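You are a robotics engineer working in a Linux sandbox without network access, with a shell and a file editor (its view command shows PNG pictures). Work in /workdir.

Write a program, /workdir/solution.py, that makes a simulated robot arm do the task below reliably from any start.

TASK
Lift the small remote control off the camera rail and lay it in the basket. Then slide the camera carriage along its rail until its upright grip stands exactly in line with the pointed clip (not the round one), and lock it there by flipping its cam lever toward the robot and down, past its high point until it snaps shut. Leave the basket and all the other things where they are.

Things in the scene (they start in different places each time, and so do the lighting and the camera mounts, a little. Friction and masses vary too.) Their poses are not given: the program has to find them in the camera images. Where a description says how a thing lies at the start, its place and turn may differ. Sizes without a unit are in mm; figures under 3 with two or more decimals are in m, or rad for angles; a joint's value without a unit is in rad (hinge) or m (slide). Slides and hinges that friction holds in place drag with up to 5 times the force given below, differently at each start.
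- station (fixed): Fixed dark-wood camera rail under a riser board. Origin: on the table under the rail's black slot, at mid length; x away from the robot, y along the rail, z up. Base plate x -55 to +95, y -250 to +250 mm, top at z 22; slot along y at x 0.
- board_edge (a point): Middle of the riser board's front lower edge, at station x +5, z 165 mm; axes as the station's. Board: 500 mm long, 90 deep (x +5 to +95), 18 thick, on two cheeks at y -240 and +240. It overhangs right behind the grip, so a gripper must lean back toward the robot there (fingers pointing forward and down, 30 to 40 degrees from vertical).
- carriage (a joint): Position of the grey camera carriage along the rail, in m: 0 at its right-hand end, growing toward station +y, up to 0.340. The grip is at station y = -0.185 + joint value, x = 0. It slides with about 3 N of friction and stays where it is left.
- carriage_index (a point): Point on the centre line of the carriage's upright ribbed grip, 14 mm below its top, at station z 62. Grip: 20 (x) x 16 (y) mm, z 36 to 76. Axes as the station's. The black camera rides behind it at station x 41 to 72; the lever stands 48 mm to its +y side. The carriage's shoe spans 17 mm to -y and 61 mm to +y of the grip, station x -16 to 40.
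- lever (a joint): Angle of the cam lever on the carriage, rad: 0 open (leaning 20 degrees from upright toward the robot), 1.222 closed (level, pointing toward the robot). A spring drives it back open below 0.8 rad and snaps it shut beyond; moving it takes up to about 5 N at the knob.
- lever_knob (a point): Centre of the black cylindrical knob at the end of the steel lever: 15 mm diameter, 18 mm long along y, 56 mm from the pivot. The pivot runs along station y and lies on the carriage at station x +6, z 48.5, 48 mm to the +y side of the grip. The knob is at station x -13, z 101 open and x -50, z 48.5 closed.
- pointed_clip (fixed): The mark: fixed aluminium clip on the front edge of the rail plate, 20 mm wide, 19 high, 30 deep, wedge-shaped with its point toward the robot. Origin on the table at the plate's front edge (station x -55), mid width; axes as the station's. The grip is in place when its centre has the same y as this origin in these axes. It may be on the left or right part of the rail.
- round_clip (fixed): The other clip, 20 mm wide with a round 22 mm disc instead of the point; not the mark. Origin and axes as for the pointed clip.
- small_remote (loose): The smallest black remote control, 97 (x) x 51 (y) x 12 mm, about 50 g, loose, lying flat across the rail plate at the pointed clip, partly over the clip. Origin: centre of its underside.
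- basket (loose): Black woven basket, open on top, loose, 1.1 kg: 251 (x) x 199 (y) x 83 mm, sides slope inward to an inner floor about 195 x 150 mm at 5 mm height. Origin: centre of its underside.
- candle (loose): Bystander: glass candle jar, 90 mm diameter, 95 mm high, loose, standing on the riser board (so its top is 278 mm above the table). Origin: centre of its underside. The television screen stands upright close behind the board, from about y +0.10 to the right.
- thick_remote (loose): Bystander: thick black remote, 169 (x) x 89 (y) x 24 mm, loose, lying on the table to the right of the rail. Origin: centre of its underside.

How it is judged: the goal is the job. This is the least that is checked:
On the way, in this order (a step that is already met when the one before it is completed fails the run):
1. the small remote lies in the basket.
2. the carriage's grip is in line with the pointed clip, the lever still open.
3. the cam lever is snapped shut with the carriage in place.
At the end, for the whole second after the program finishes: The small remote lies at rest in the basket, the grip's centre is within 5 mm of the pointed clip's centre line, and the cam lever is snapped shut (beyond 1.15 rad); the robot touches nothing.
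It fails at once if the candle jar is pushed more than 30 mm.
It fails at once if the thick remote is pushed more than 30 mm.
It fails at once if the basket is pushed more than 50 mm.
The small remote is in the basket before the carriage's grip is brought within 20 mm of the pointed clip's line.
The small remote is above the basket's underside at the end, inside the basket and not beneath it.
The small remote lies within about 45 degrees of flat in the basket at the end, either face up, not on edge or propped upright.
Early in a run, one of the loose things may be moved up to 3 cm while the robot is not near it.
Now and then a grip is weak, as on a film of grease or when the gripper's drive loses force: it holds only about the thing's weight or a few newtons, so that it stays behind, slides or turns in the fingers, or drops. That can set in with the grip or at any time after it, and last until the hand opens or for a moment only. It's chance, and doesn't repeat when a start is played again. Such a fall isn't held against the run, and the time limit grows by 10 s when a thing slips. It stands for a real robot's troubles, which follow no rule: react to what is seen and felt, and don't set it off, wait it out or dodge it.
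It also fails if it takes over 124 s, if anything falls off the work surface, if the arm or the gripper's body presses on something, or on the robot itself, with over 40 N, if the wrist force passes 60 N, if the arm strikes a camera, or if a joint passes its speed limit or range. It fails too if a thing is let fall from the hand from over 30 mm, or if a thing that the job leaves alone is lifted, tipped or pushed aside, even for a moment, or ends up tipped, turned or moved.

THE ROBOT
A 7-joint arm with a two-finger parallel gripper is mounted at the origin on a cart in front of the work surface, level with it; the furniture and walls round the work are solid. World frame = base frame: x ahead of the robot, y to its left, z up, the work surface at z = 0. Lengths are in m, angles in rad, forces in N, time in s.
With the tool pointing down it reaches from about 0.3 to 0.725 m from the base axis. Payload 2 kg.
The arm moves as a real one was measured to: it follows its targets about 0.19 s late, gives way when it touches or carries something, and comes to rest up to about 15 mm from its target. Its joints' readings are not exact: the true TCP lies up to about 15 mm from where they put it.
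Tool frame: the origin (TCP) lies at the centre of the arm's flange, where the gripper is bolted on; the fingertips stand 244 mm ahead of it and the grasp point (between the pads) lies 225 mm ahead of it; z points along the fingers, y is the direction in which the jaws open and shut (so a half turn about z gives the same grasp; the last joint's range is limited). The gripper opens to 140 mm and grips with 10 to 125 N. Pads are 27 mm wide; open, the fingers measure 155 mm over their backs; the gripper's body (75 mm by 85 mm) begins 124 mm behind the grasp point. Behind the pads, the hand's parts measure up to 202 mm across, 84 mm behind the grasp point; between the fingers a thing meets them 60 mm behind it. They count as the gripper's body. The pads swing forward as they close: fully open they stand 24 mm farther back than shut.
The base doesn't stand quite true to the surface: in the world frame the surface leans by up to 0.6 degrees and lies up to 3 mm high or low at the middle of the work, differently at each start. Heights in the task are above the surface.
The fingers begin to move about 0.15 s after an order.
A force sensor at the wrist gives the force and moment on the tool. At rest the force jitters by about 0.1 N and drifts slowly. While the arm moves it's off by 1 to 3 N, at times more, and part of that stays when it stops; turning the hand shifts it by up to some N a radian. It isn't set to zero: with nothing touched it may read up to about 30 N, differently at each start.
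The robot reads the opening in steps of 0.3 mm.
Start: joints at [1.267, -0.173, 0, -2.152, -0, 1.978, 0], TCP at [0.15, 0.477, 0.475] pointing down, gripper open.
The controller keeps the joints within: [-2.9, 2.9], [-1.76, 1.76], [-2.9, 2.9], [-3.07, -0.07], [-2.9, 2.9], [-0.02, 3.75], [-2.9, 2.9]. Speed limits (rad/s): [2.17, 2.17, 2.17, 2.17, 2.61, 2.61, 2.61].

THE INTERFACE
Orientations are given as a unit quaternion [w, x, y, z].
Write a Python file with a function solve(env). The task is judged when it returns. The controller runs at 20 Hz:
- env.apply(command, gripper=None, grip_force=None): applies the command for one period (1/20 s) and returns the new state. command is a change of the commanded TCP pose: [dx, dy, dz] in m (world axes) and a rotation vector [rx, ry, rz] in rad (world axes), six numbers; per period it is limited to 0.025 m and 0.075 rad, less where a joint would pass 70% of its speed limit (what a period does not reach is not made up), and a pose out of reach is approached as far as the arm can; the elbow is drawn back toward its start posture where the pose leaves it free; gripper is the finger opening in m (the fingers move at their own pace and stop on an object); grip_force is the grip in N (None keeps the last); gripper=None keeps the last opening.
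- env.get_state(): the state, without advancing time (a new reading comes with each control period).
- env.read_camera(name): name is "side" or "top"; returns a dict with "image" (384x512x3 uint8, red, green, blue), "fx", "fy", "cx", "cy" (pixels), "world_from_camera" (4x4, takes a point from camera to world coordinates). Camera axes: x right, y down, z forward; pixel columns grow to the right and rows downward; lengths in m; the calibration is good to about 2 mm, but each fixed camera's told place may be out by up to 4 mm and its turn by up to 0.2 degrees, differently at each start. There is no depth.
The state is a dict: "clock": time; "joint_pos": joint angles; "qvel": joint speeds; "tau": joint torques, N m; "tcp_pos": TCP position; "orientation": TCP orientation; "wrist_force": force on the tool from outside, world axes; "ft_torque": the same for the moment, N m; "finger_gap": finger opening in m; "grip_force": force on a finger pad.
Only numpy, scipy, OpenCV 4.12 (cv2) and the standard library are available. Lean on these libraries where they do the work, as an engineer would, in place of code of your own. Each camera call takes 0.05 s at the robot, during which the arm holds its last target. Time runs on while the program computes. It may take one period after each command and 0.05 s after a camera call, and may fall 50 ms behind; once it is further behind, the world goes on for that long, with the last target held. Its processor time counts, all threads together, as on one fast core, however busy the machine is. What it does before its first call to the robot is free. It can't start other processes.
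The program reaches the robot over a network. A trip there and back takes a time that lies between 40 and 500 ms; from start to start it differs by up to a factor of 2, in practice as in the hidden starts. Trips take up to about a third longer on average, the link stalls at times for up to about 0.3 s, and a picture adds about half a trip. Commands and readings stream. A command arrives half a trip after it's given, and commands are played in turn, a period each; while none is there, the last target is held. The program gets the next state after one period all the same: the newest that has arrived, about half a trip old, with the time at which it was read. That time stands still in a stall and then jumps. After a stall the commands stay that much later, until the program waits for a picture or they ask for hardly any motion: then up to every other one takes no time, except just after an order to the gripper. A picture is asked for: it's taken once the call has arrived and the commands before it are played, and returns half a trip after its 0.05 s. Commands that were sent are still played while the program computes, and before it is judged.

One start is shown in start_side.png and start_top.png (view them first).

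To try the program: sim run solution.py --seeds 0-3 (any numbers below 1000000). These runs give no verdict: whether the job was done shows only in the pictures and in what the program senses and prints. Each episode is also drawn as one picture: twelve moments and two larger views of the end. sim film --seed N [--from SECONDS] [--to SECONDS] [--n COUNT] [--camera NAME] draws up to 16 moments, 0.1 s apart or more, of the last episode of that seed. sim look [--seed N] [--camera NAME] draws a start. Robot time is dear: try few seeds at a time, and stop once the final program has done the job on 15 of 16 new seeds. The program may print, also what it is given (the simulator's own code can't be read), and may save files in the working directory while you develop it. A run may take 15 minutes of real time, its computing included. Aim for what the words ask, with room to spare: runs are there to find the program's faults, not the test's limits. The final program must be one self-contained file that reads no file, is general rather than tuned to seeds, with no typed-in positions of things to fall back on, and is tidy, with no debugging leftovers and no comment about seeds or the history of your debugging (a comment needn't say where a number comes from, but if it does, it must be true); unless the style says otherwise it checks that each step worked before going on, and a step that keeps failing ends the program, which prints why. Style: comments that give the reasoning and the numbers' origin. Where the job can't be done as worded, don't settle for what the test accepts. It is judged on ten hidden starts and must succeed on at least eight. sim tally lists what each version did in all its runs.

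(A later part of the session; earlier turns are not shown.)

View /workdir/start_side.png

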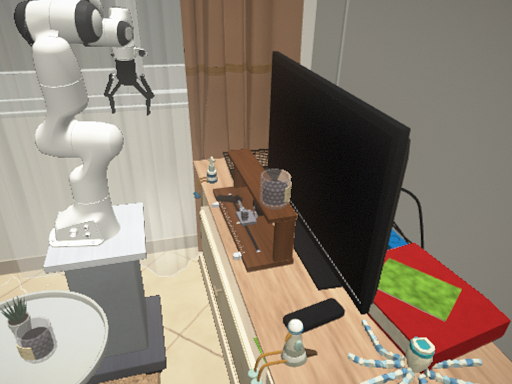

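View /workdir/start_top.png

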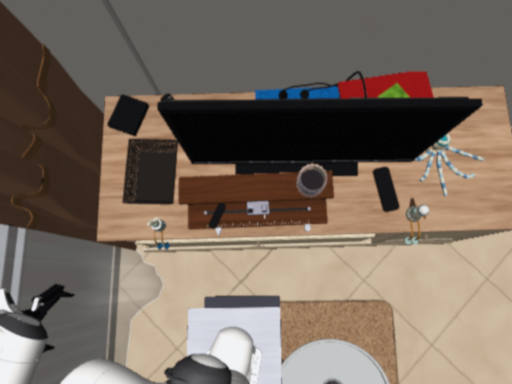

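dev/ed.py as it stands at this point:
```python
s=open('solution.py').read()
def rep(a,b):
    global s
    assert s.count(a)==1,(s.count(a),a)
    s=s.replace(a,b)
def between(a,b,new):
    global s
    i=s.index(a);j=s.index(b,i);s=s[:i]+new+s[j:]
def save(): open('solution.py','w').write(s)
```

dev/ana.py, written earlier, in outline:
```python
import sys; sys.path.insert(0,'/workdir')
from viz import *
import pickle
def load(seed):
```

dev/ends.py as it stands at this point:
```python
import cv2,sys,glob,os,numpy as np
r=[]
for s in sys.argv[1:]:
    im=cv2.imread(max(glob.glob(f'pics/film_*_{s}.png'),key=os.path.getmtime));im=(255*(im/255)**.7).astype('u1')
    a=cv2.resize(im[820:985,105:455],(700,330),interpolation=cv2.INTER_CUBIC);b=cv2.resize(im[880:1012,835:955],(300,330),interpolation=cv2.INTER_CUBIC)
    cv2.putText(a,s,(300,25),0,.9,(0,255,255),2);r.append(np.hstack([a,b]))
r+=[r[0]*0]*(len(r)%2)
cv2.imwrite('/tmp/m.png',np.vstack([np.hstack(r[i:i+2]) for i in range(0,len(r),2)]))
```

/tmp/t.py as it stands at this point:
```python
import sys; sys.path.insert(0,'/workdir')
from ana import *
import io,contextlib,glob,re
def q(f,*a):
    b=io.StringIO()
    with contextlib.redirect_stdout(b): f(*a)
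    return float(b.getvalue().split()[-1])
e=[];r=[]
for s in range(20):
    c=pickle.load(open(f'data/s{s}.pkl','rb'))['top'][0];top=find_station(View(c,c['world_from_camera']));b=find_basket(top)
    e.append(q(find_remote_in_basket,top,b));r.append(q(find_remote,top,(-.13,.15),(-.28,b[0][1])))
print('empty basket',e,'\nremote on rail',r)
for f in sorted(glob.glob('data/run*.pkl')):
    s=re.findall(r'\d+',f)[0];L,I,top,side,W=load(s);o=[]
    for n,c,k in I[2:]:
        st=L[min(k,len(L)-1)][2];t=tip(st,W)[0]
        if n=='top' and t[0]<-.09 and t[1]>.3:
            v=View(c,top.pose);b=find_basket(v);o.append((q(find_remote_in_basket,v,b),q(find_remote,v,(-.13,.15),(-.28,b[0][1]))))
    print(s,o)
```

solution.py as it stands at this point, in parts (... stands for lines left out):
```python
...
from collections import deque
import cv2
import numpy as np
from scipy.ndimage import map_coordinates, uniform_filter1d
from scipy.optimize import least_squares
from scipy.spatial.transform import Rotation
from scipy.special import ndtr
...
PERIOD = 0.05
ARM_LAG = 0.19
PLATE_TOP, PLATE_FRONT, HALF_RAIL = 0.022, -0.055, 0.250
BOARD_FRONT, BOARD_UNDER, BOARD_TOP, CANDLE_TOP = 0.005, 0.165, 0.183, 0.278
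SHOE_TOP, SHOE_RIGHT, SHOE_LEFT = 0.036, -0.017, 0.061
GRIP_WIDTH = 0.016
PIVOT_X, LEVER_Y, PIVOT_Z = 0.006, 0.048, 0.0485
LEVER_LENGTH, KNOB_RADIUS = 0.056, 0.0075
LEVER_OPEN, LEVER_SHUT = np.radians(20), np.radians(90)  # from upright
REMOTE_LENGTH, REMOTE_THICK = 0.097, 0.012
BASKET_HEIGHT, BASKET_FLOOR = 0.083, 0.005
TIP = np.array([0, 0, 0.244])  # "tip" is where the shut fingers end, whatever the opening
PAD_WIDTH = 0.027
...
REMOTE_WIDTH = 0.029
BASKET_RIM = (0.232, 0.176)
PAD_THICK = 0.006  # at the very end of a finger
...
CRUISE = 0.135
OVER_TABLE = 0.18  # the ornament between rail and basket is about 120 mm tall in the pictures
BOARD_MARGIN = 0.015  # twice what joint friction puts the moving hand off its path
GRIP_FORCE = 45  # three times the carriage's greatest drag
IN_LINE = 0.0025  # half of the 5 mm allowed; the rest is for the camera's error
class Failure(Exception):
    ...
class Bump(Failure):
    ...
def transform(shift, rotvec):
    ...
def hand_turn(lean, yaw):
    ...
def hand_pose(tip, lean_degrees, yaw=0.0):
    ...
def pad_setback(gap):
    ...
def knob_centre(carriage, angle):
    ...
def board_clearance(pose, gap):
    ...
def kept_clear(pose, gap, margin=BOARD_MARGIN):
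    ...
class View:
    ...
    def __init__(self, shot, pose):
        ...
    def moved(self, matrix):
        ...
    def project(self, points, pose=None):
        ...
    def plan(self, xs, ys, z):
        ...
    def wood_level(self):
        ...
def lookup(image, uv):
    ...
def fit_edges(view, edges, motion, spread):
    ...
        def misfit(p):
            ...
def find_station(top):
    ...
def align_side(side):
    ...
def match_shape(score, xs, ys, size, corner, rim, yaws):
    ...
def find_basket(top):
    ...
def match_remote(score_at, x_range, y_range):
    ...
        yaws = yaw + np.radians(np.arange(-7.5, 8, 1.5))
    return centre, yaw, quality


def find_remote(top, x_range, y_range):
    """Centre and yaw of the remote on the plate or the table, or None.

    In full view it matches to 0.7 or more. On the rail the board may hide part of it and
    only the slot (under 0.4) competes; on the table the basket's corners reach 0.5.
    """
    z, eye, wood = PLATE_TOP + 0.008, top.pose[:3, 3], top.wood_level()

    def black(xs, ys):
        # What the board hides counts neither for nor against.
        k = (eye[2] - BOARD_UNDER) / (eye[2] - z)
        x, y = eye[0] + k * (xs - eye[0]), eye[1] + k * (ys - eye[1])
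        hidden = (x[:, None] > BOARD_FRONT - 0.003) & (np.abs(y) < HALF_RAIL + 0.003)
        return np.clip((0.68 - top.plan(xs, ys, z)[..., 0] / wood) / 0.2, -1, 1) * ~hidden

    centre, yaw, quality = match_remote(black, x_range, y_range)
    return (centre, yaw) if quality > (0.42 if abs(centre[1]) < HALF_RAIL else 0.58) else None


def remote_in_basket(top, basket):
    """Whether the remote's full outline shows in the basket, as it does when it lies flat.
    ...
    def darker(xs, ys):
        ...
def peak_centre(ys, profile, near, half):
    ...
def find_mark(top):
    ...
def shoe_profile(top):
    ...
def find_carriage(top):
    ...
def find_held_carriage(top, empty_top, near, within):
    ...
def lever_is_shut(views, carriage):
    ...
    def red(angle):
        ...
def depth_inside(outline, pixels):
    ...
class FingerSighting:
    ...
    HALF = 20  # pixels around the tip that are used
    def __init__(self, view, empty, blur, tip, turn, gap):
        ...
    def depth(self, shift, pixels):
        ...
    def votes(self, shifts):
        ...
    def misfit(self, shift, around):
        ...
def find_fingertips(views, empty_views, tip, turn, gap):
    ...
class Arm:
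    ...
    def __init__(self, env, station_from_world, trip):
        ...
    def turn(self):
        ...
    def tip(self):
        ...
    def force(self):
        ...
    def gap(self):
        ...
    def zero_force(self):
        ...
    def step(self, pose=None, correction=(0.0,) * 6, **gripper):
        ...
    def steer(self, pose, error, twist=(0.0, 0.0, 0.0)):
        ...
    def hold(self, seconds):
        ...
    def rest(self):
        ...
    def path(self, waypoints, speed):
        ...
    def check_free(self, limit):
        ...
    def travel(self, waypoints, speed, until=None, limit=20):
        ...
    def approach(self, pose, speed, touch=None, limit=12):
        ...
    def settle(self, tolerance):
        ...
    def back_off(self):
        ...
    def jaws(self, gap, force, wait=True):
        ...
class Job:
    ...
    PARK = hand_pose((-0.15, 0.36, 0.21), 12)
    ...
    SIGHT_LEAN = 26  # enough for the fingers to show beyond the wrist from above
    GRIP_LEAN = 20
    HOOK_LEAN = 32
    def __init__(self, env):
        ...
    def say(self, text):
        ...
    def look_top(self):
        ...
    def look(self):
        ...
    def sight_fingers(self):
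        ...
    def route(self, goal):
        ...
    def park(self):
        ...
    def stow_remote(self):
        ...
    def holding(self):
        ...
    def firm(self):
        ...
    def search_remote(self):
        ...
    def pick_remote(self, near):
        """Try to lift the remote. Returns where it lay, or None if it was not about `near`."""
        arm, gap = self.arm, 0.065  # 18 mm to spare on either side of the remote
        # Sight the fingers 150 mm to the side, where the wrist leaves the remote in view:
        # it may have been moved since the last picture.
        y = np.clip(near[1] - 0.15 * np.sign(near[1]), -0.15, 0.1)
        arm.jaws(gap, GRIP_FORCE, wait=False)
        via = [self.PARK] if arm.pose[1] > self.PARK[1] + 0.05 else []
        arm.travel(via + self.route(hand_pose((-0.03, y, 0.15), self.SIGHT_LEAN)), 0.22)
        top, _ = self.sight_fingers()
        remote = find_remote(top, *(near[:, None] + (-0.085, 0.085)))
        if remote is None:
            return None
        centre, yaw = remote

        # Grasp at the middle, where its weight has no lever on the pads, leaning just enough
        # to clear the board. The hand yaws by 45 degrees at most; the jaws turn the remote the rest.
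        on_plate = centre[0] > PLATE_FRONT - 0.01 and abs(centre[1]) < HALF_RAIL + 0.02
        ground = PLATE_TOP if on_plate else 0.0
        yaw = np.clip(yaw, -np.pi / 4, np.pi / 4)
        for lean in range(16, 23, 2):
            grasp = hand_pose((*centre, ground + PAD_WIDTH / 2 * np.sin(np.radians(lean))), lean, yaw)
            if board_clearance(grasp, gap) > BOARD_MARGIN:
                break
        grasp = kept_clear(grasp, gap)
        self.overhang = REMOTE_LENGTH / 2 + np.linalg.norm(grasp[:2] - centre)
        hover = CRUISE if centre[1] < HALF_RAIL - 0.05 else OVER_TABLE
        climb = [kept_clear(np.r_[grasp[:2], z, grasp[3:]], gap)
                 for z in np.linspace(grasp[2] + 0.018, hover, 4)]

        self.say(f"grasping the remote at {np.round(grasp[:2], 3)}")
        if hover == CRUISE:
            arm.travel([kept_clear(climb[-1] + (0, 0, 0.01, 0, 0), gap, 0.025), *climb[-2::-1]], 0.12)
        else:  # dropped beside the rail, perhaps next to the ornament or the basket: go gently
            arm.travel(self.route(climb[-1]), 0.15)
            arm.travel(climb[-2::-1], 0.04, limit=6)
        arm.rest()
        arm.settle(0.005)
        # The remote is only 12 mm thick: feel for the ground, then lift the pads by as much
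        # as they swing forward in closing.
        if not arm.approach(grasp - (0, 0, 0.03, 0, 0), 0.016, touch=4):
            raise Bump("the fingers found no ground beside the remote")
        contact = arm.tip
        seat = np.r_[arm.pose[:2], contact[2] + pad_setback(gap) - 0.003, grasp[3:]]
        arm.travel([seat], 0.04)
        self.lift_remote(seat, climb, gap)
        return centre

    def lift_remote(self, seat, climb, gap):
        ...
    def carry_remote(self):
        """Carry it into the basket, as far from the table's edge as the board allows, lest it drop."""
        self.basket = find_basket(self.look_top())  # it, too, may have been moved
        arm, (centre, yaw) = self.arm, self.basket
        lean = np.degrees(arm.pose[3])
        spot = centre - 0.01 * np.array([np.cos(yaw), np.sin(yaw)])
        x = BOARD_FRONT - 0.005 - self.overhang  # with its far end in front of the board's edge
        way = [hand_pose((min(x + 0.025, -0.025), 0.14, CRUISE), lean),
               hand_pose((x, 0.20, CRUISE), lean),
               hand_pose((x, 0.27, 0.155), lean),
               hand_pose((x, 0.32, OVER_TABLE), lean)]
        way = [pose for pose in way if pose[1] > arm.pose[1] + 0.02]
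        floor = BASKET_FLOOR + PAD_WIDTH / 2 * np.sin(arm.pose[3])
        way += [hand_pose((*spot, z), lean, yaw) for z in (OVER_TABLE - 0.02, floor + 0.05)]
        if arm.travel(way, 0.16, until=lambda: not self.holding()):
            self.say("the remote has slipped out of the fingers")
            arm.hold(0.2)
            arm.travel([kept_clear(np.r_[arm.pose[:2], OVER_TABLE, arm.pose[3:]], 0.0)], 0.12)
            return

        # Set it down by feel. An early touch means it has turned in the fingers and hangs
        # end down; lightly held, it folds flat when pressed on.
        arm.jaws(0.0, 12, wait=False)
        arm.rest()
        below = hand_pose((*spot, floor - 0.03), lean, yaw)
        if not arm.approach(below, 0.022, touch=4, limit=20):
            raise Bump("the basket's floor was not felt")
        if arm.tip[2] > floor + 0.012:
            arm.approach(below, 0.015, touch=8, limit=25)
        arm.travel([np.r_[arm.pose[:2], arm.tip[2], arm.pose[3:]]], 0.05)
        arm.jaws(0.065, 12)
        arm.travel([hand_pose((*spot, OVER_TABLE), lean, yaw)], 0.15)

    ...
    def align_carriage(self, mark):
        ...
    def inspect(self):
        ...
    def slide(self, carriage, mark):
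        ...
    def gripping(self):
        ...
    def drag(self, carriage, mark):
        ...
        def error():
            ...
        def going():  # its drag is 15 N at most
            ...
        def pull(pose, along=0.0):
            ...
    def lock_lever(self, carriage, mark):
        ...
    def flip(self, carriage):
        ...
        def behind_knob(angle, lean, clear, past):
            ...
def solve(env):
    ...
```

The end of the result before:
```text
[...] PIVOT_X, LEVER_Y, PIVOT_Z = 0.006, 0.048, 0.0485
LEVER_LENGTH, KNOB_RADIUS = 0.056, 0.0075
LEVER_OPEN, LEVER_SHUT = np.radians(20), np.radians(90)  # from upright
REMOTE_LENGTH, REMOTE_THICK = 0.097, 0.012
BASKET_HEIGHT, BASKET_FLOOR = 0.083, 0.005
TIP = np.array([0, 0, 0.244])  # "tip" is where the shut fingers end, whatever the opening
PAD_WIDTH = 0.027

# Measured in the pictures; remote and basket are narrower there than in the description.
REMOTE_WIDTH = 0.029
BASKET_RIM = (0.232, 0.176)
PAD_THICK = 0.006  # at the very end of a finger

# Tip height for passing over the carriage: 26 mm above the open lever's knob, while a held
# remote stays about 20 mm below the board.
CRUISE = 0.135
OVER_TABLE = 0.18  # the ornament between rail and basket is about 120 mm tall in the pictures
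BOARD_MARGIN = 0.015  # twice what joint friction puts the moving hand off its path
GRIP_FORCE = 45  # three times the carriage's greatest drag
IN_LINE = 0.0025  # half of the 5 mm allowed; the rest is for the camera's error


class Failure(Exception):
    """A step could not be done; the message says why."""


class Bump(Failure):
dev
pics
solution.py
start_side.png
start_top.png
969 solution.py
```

```bash
cd /workdir; grep -E "^ *(def|class) " solution.py | sort | uniq -d; sim tally | tail -3; python3 - <<'E'
import subprocess,cv2,numpy as np,re
rows=[]
for s in range(100,116):
    o=subprocess.run(f'sim film --seed {s} --from 0 --to 200 --n 2 --camera top',shell=True,capture_output=True,text=True);im=cv2.imread(re.search(r'/\S+png',o.stdout).group())
    if s==100: print(im.shape)
    h=im.shape[0];w=h*4//3;a,b=im[:,:w],im[:,w:2*w]
    d=(np.abs(a.astype(int)-b).max(-1)*4).clip(0,255).astype('u1')[int(h*.2):int(h*.68),int(w*.17):int(w*.87)];d=cv2.resize(d,(480,247));cv2.putText(d,str(s),(400,25),0,.8,255,2);rows.append(d)
cv2.imwrite('/tmp/d.png',np.vstack([np.hstack(rows[i:i+4]) for i in range(0,16,4)]))
E
```

View /tmp/d.png

```text
version 5, dev.py: 7 runs, on seeds 1,3,7-9,103; peak wrist force 26 N, highest fall 0 mm, largest shift of a thing to be left alone 0 mm
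version 6, drop.py: 4 runs, on seeds 10-12,18; peak wrist force 45 N, highest fall 519 mm, largest shift of a thing to be left alone 10 mm
version 7, solution.py as it stands: 16 runs, on seeds 100-115; peak wrist force 26 N, highest fall 4 mm, largest shift of a thing to be left alone 4 mm
(450, 1200, 3)
```

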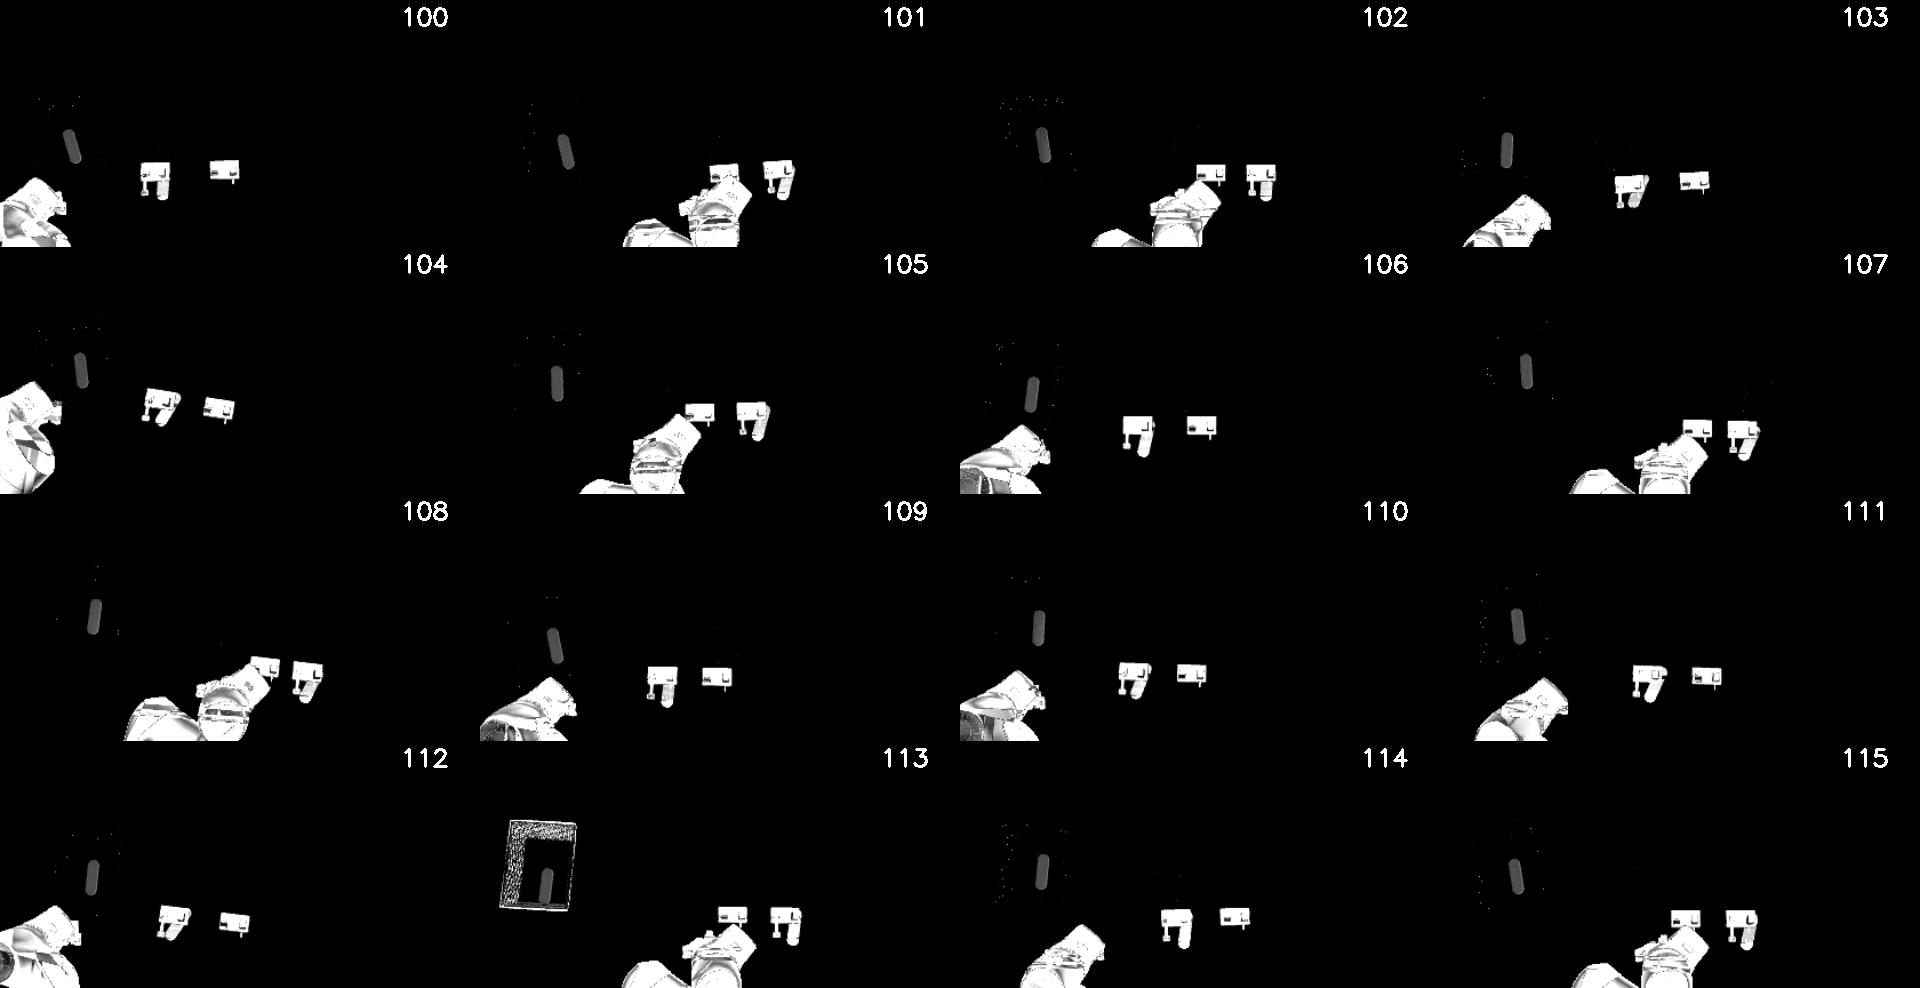

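```bash
cd /workdir; python3 - <<'E'
import subprocess,cv2,numpy as np,re
def fr(t0,t1,cam):
    o=subprocess.run(f'sim film --seed 113 --from {t0} --to {t1} --n 2 --camera {cam}',shell=True,capture_output=True,text=True);im=cv2.imread(re.search(r'/\S+png',o.stdout).group());im=(255*(im/255)**.6).astype('u1');return [im[:,:600],im[:,600:]]
t=[]
for a,b in ((17.8,18.4),(19,26),(34,37),(39,41),(42.5,44),(45,46)):
    for f,n in zip(fr(a,b,'side'),(a,b)):
        c=cv2.resize(f[130:320,200:340],None,fx=2.3,fy=2.3,interpolation=cv2.INTER_CUBIC);cv2.putText(c,str(n),(5,25),0,.8,(0,255,255),2);t.append(c)
A=np.vstack([np.hstack(t[:6]),np.hstack(t[6:])])
u=[cv2.resize(f[120:300,90:420],(A.shape[1]//3,350),interpolation=cv2.INTER_CUBIC) for f in fr(26,41,'top')+fr(46,52,'top')[1:]]
cv2.imwrite('/tmp/m.png',np.vstack([A,np.hstack(u)]))
E
```

View /tmp/m.png

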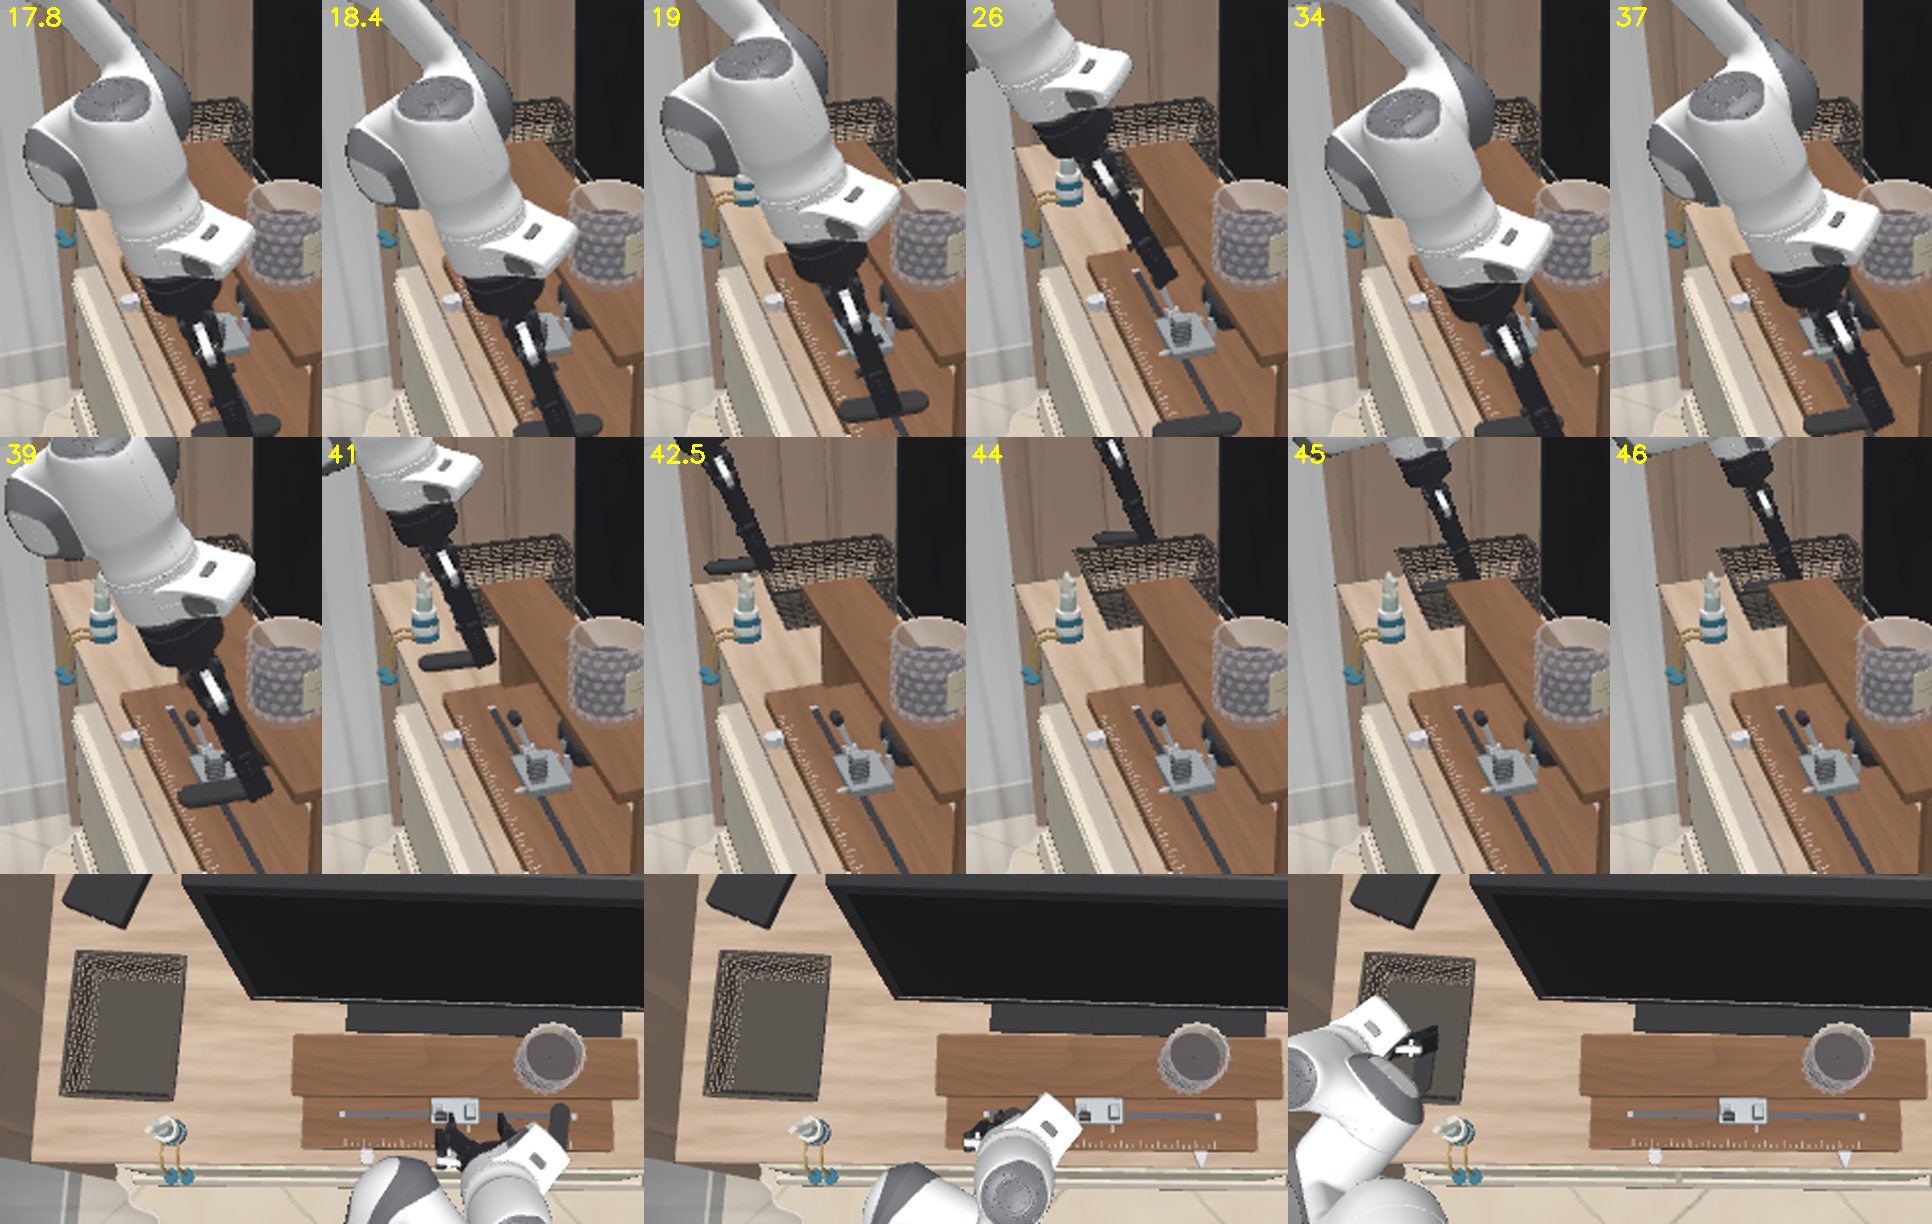

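```bash
cd /workdir; cp solution.py /tmp/old_solution.py; PYTHONPATH=dev python3 - <<'E'
from ed import *
between("        # What the board hides counts","    centre, yaw, quality = match_remote(black",'''        # What the board or the white wrist hides counts neither for nor against.
        k = (eye[2] - BOARD_UNDER) / (eye[2] - z)
        x, y = eye[0] + k * (xs - eye[0]), eye[1] + k * (ys - eye[1])
        red, _, blue = cv2.split(top.plan(xs, ys, z))
        white = ((blue > 0.8 * red) & (red > wood)).astype(np.uint8)
        blur = 2 * round(0.004 / (xs[1] - xs[0])) + 1  # edges smear by about a pixel, 4 mm
        hidden = cv2.dilate(white, np.ones((blur, blur))) > 0
        hidden |= (x[:, None] > BOARD_FRONT - 0.003) & (np.abs(y) < HALF_RAIL + 0.003)
        return np.clip((0.68 - red / wood) / 0.2, -1, 1) * ~hidden

''')
rep('''        # Sight the fingers 150 mm to the side, where the wrist leaves the remote in view:
        # it may have been moved since the last picture.
        y = np.clip(near[1] - 0.15 * np.sign(near[1]), -0.15, 0.1)
''','''        # The remote may have moved since the last picture, so sight the fingers where it stays
        # in view. From above, the wrist's bulge covers up to 150 mm to the right of the fingers.
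        y = min(near[1] + (0.19 if near[1] < 0 else -0.15), 0.1)
''')
rep('''        spot = centre - 0.01 * np.array([np.cos(yaw), np.sin(yaw)])
''','''        # With the remote's own middle over the floor's, its ends stay 40 mm from the walls.
        spot = centre - (self.overhang - REMOTE_LENGTH / 2) * np.array([np.cos(yaw), np.sin(yaw)])
''')
save()
E
cat > /tmp/t.py <<'E'
import sys,os; sys.path[:0]=['/workdir','/workdir/dev','/tmp'];os.chdir('/workdir/dev')
from ana import *
import solution as new, old_solution as old, glob,re
Q=[]
mr=new.match_remote
def spy(*a):
    r=mr(*a);Q.append(r[2]);return r
new.match_remote=spy
for s in (0,1,2,3,4,7):
    L,I,top,side,W=load(s);c0=new.find_remote(top,(-.13,.15),(-.28,.45))[0];sh=I[2][1];m=(np.abs(sh['image'].astype(int)-top.image).max(-1)>20);o=[]
    for du in (-11,0,5,10,15):
        im=top.shot['image'].copy();mm=np.roll(m,du,1);im[mm]=np.roll(sh['image'],du,1)[mm];v=View(dict(sh,image=im),top.pose)
        r=[f.find_remote(v,*(c0[:,None]+(-.085,.085))) for f in (old,new)];o.append('/'.join('--' if x is None else '%.0f'%(1e3*np.linalg.norm(x[0]-c0)) for x in r)+'(%.2f)'%Q[-1])
    print(s,'error mm old/new',o)
o=[]
for s in range(20):
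    c=pickle.load(open(f'data/s{s}.pkl','rb'))['top'][0];top=find_station(View(c,c['world_from_camera']));b=find_basket(top);a=(top,(-.13,.15),(-.28,b[0][1]))
    o.append('%.0f(%.2f)'%(1e3*np.linalg.norm(new.find_remote(*a)[0]-old.find_remote(*a)[0]),Q[-1]))
print(*o)
for f in sorted(glob.glob('data/run*.pkl')):
    s=re.findall(r'\d+',f)[0];L,I,top,side,W=load(s)
    for n,c,k in I[2:]:
        t=tip(L[min(k,len(L)-1)][2],W)[0]
        if n=='top' and t[0]<-.09 and t[1]>.3:
            v=View(c,top.pose);b=find_basket(v);r=new.find_remote(v,(-.13,.15),(-.28,b[0][1]));print(s,'basket' if remote_in_basket(v,b) else 'out',r is not None,'%.2f'%Q[-2],end=' | ');break
E
python3 /tmp/t.py
```

```text
0 error mm old/new ['0/0(0.73)', '0/0(0.72)', '0/0(0.68)', '1/1(0.54)', '23/2(0.43)']
1 error mm old/new ['0/0(0.67)', '0/0(0.67)', '0/1(0.64)', '4/4(0.59)', '10/4(0.53)']
2 error mm old/new ['5/0(0.66)', '5/0(0.66)', '5/2(0.59)', '11/2(0.49)', '31/--(0.35)']
3 error mm old/new ['1/0(0.73)', '4/1(0.61)', '13/1(0.52)', '30/4(0.42)', '--/--(0.34)']
4 error mm old/new ['0/1(0.61)', '0/1(0.61)', '0/1(0.58)', '2/0(0.52)', '9/2(0.44)']
7 error mm old/new ['0/0(0.69)', '0/0(0.69)', '0/1(0.63)', '6/0(0.52)', '20/--(0.39)']
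0(0.72) 0(0.67) 5(0.66) 1(0.73) 0(0.61) 0(0.68) 0(0.68) 0(0.69) 0(0.75) 0(0.70) 1(0.68) 0(0.71) 0(0.70) 0(0.67) 0(0.68) 3(0.66) 0(0.64) 0(0.65) 0(0.64) 0(0.66)
0 basket False 0.47 | 1 basket False 0.45 | 103 basket False 0.44 | 11 out True 0.74 | 18 out True 0.74 | 2 basket False 0.47 | 3 basket False 0.47 | 4 basket False 0.47 | 5 out True 0.69 | 6 out True 0.68 | 7 basket False 0.47 | 8 basket False 0.46 | 9 basket False 0.46 |
```

```bash
cd /workdir; sed -i 's/In full view it matches to 0.7 or more/In full view it matches to 0.6 or more/' solution.py; sim run solution.py --seeds 200-207 | grep -v -e drawn -e printed; sim tally | tail -1; python3 dev/ends.py 200 201 202 203 204 205 206 207
```

View /tmp/m.png

```text
seed 200: ran (88.01 s, 0.05 s of it while the program computed)
  peaks (forces smoothed over 0.04 s; joint_speed as a share of its limit): {'wrist_N': 15.44, 'joint_speed': 0.34}
      8.7 s  grasping the remote at [-0.024  0.138]
     35.2 s  the remote lies in the basket
     65.8 s  the grip is -1.6 mm from the mark
     85.5 s  the lever is shut, the grip -1.6 mm from the mark
     85.5 s  done
seed 201: ran (84.61 s, 0.14 s of it while the program computed)
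  peaks (forces smoothed over 0.04 s; joint_speed as a share of its limit): {'wrist_N': 15.78, 'joint_speed': 0.35}
      8.4 s  grasping the remote at [-0.027  0.134]
     17.1 s  the grip is weak, gripping anew
     35.9 s  the remote lies in the basket
     63.1 s  the grip is +1.1 mm from the mark
     82.2 s  the lever is shut, the grip +1.0 mm from the mark
     82.2 s  done
seed 202: ran (86.6 s, 0.06 s of it while the program computed)
  peaks (forces smoothed over 0.04 s; joint_speed as a share of its limit): {'wrist_N': 13.83, 'joint_speed': 0.31}
      8.7 s  grasping the remote at [-0.022 -0.152]
     37.0 s  the remote lies in the basket
     65.1 s  the grip is -1.0 mm from the mark
     83.9 s  the lever is shut, the grip -0.9 mm from the mark
     83.9 s  done
seed 203: ran (85.06 s, 0.05 s of it while the program computed)
  peaks (forces smoothed over 0.04 s; joint_speed as a share of its limit): {'wrist_N': 17.57, 'joint_speed': 0.33}
      9.3 s  grasping the remote at [-0.013  0.136]
     36.0 s  the remote lies in the basket
     64.7 s  the grip is -0.9 mm from the mark
     82.3 s  the lever is shut, the grip -1.0 mm from the mark
     82.3 s  done
seed 204: ran (72.92 s, 0.07 s of it while the program computed)
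  peaks (forces smoothed over 0.04 s; joint_speed as a share of its limit): {'wrist_N': 16.87, 'joint_speed': 0.31}
      8.4 s  grasping the remote at [-0.023  0.116]
     30.6 s  the remote lies in the basket
     55.2 s  the grip is -1.2 mm from the mark
     70.7 s  the lever is shut, the grip -1.6 mm from the mark
     70.7 s  done
seed 205: ran (85.23 s, 0.05 s of it while the program computed)
  peaks (forces smoothed over 0.04 s; joint_speed as a share of its limit): {'wrist_N': 14.07, 'joint_speed': 0.33}
      8.9 s  grasping the remote at [-0.013  0.126]
     35.2 s  the remote lies in the basket
     65.1 s  the grip is +0.2 mm from the mark
     82.4 s  the lever is shut, the grip -0.0 mm from the mark
     82.4 s  done
seed 206: ran (81.07 s, 0.05 s of it while the program computed)
  peaks (forces smoothed over 0.04 s; joint_speed as a share of its limit): {'wrist_N': 14.88, 'joint_speed': 0.31}
      7.9 s  grasping the remote at [-0.026 -0.148]
     16.1 s  the grip is weak, gripping anew
     36.5 s  the remote lies in the basket
     62.3 s  the grip is -0.2 mm from the mark
     78.8 s  the lever is shut, the grip -0.2 mm from the mark
     78.8 s  done
seed 207: ran (75.74 s, 0.06 s of it while the program computed)
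  peaks (forces smoothed over 0.04 s; joint_speed as a share of its limit): {'wrist_N': 14.4, 'joint_speed': 0.27}
      7.4 s  grasping the remote at [-0.028 -0.151]
     32.9 s  the remote lies in the basket
     58.0 s  the grip is -0.5 mm from the mark
     73.4 s  the lever is shut, the grip -0.5 mm from the mark
     73.4 s  done
8 run
version 8, solution.py as it stands: 8 runs, on seeds 200-207; peak wrist force 18 N, highest fall 0 mm, largest shift of a thing to be left alone 0 mm
```

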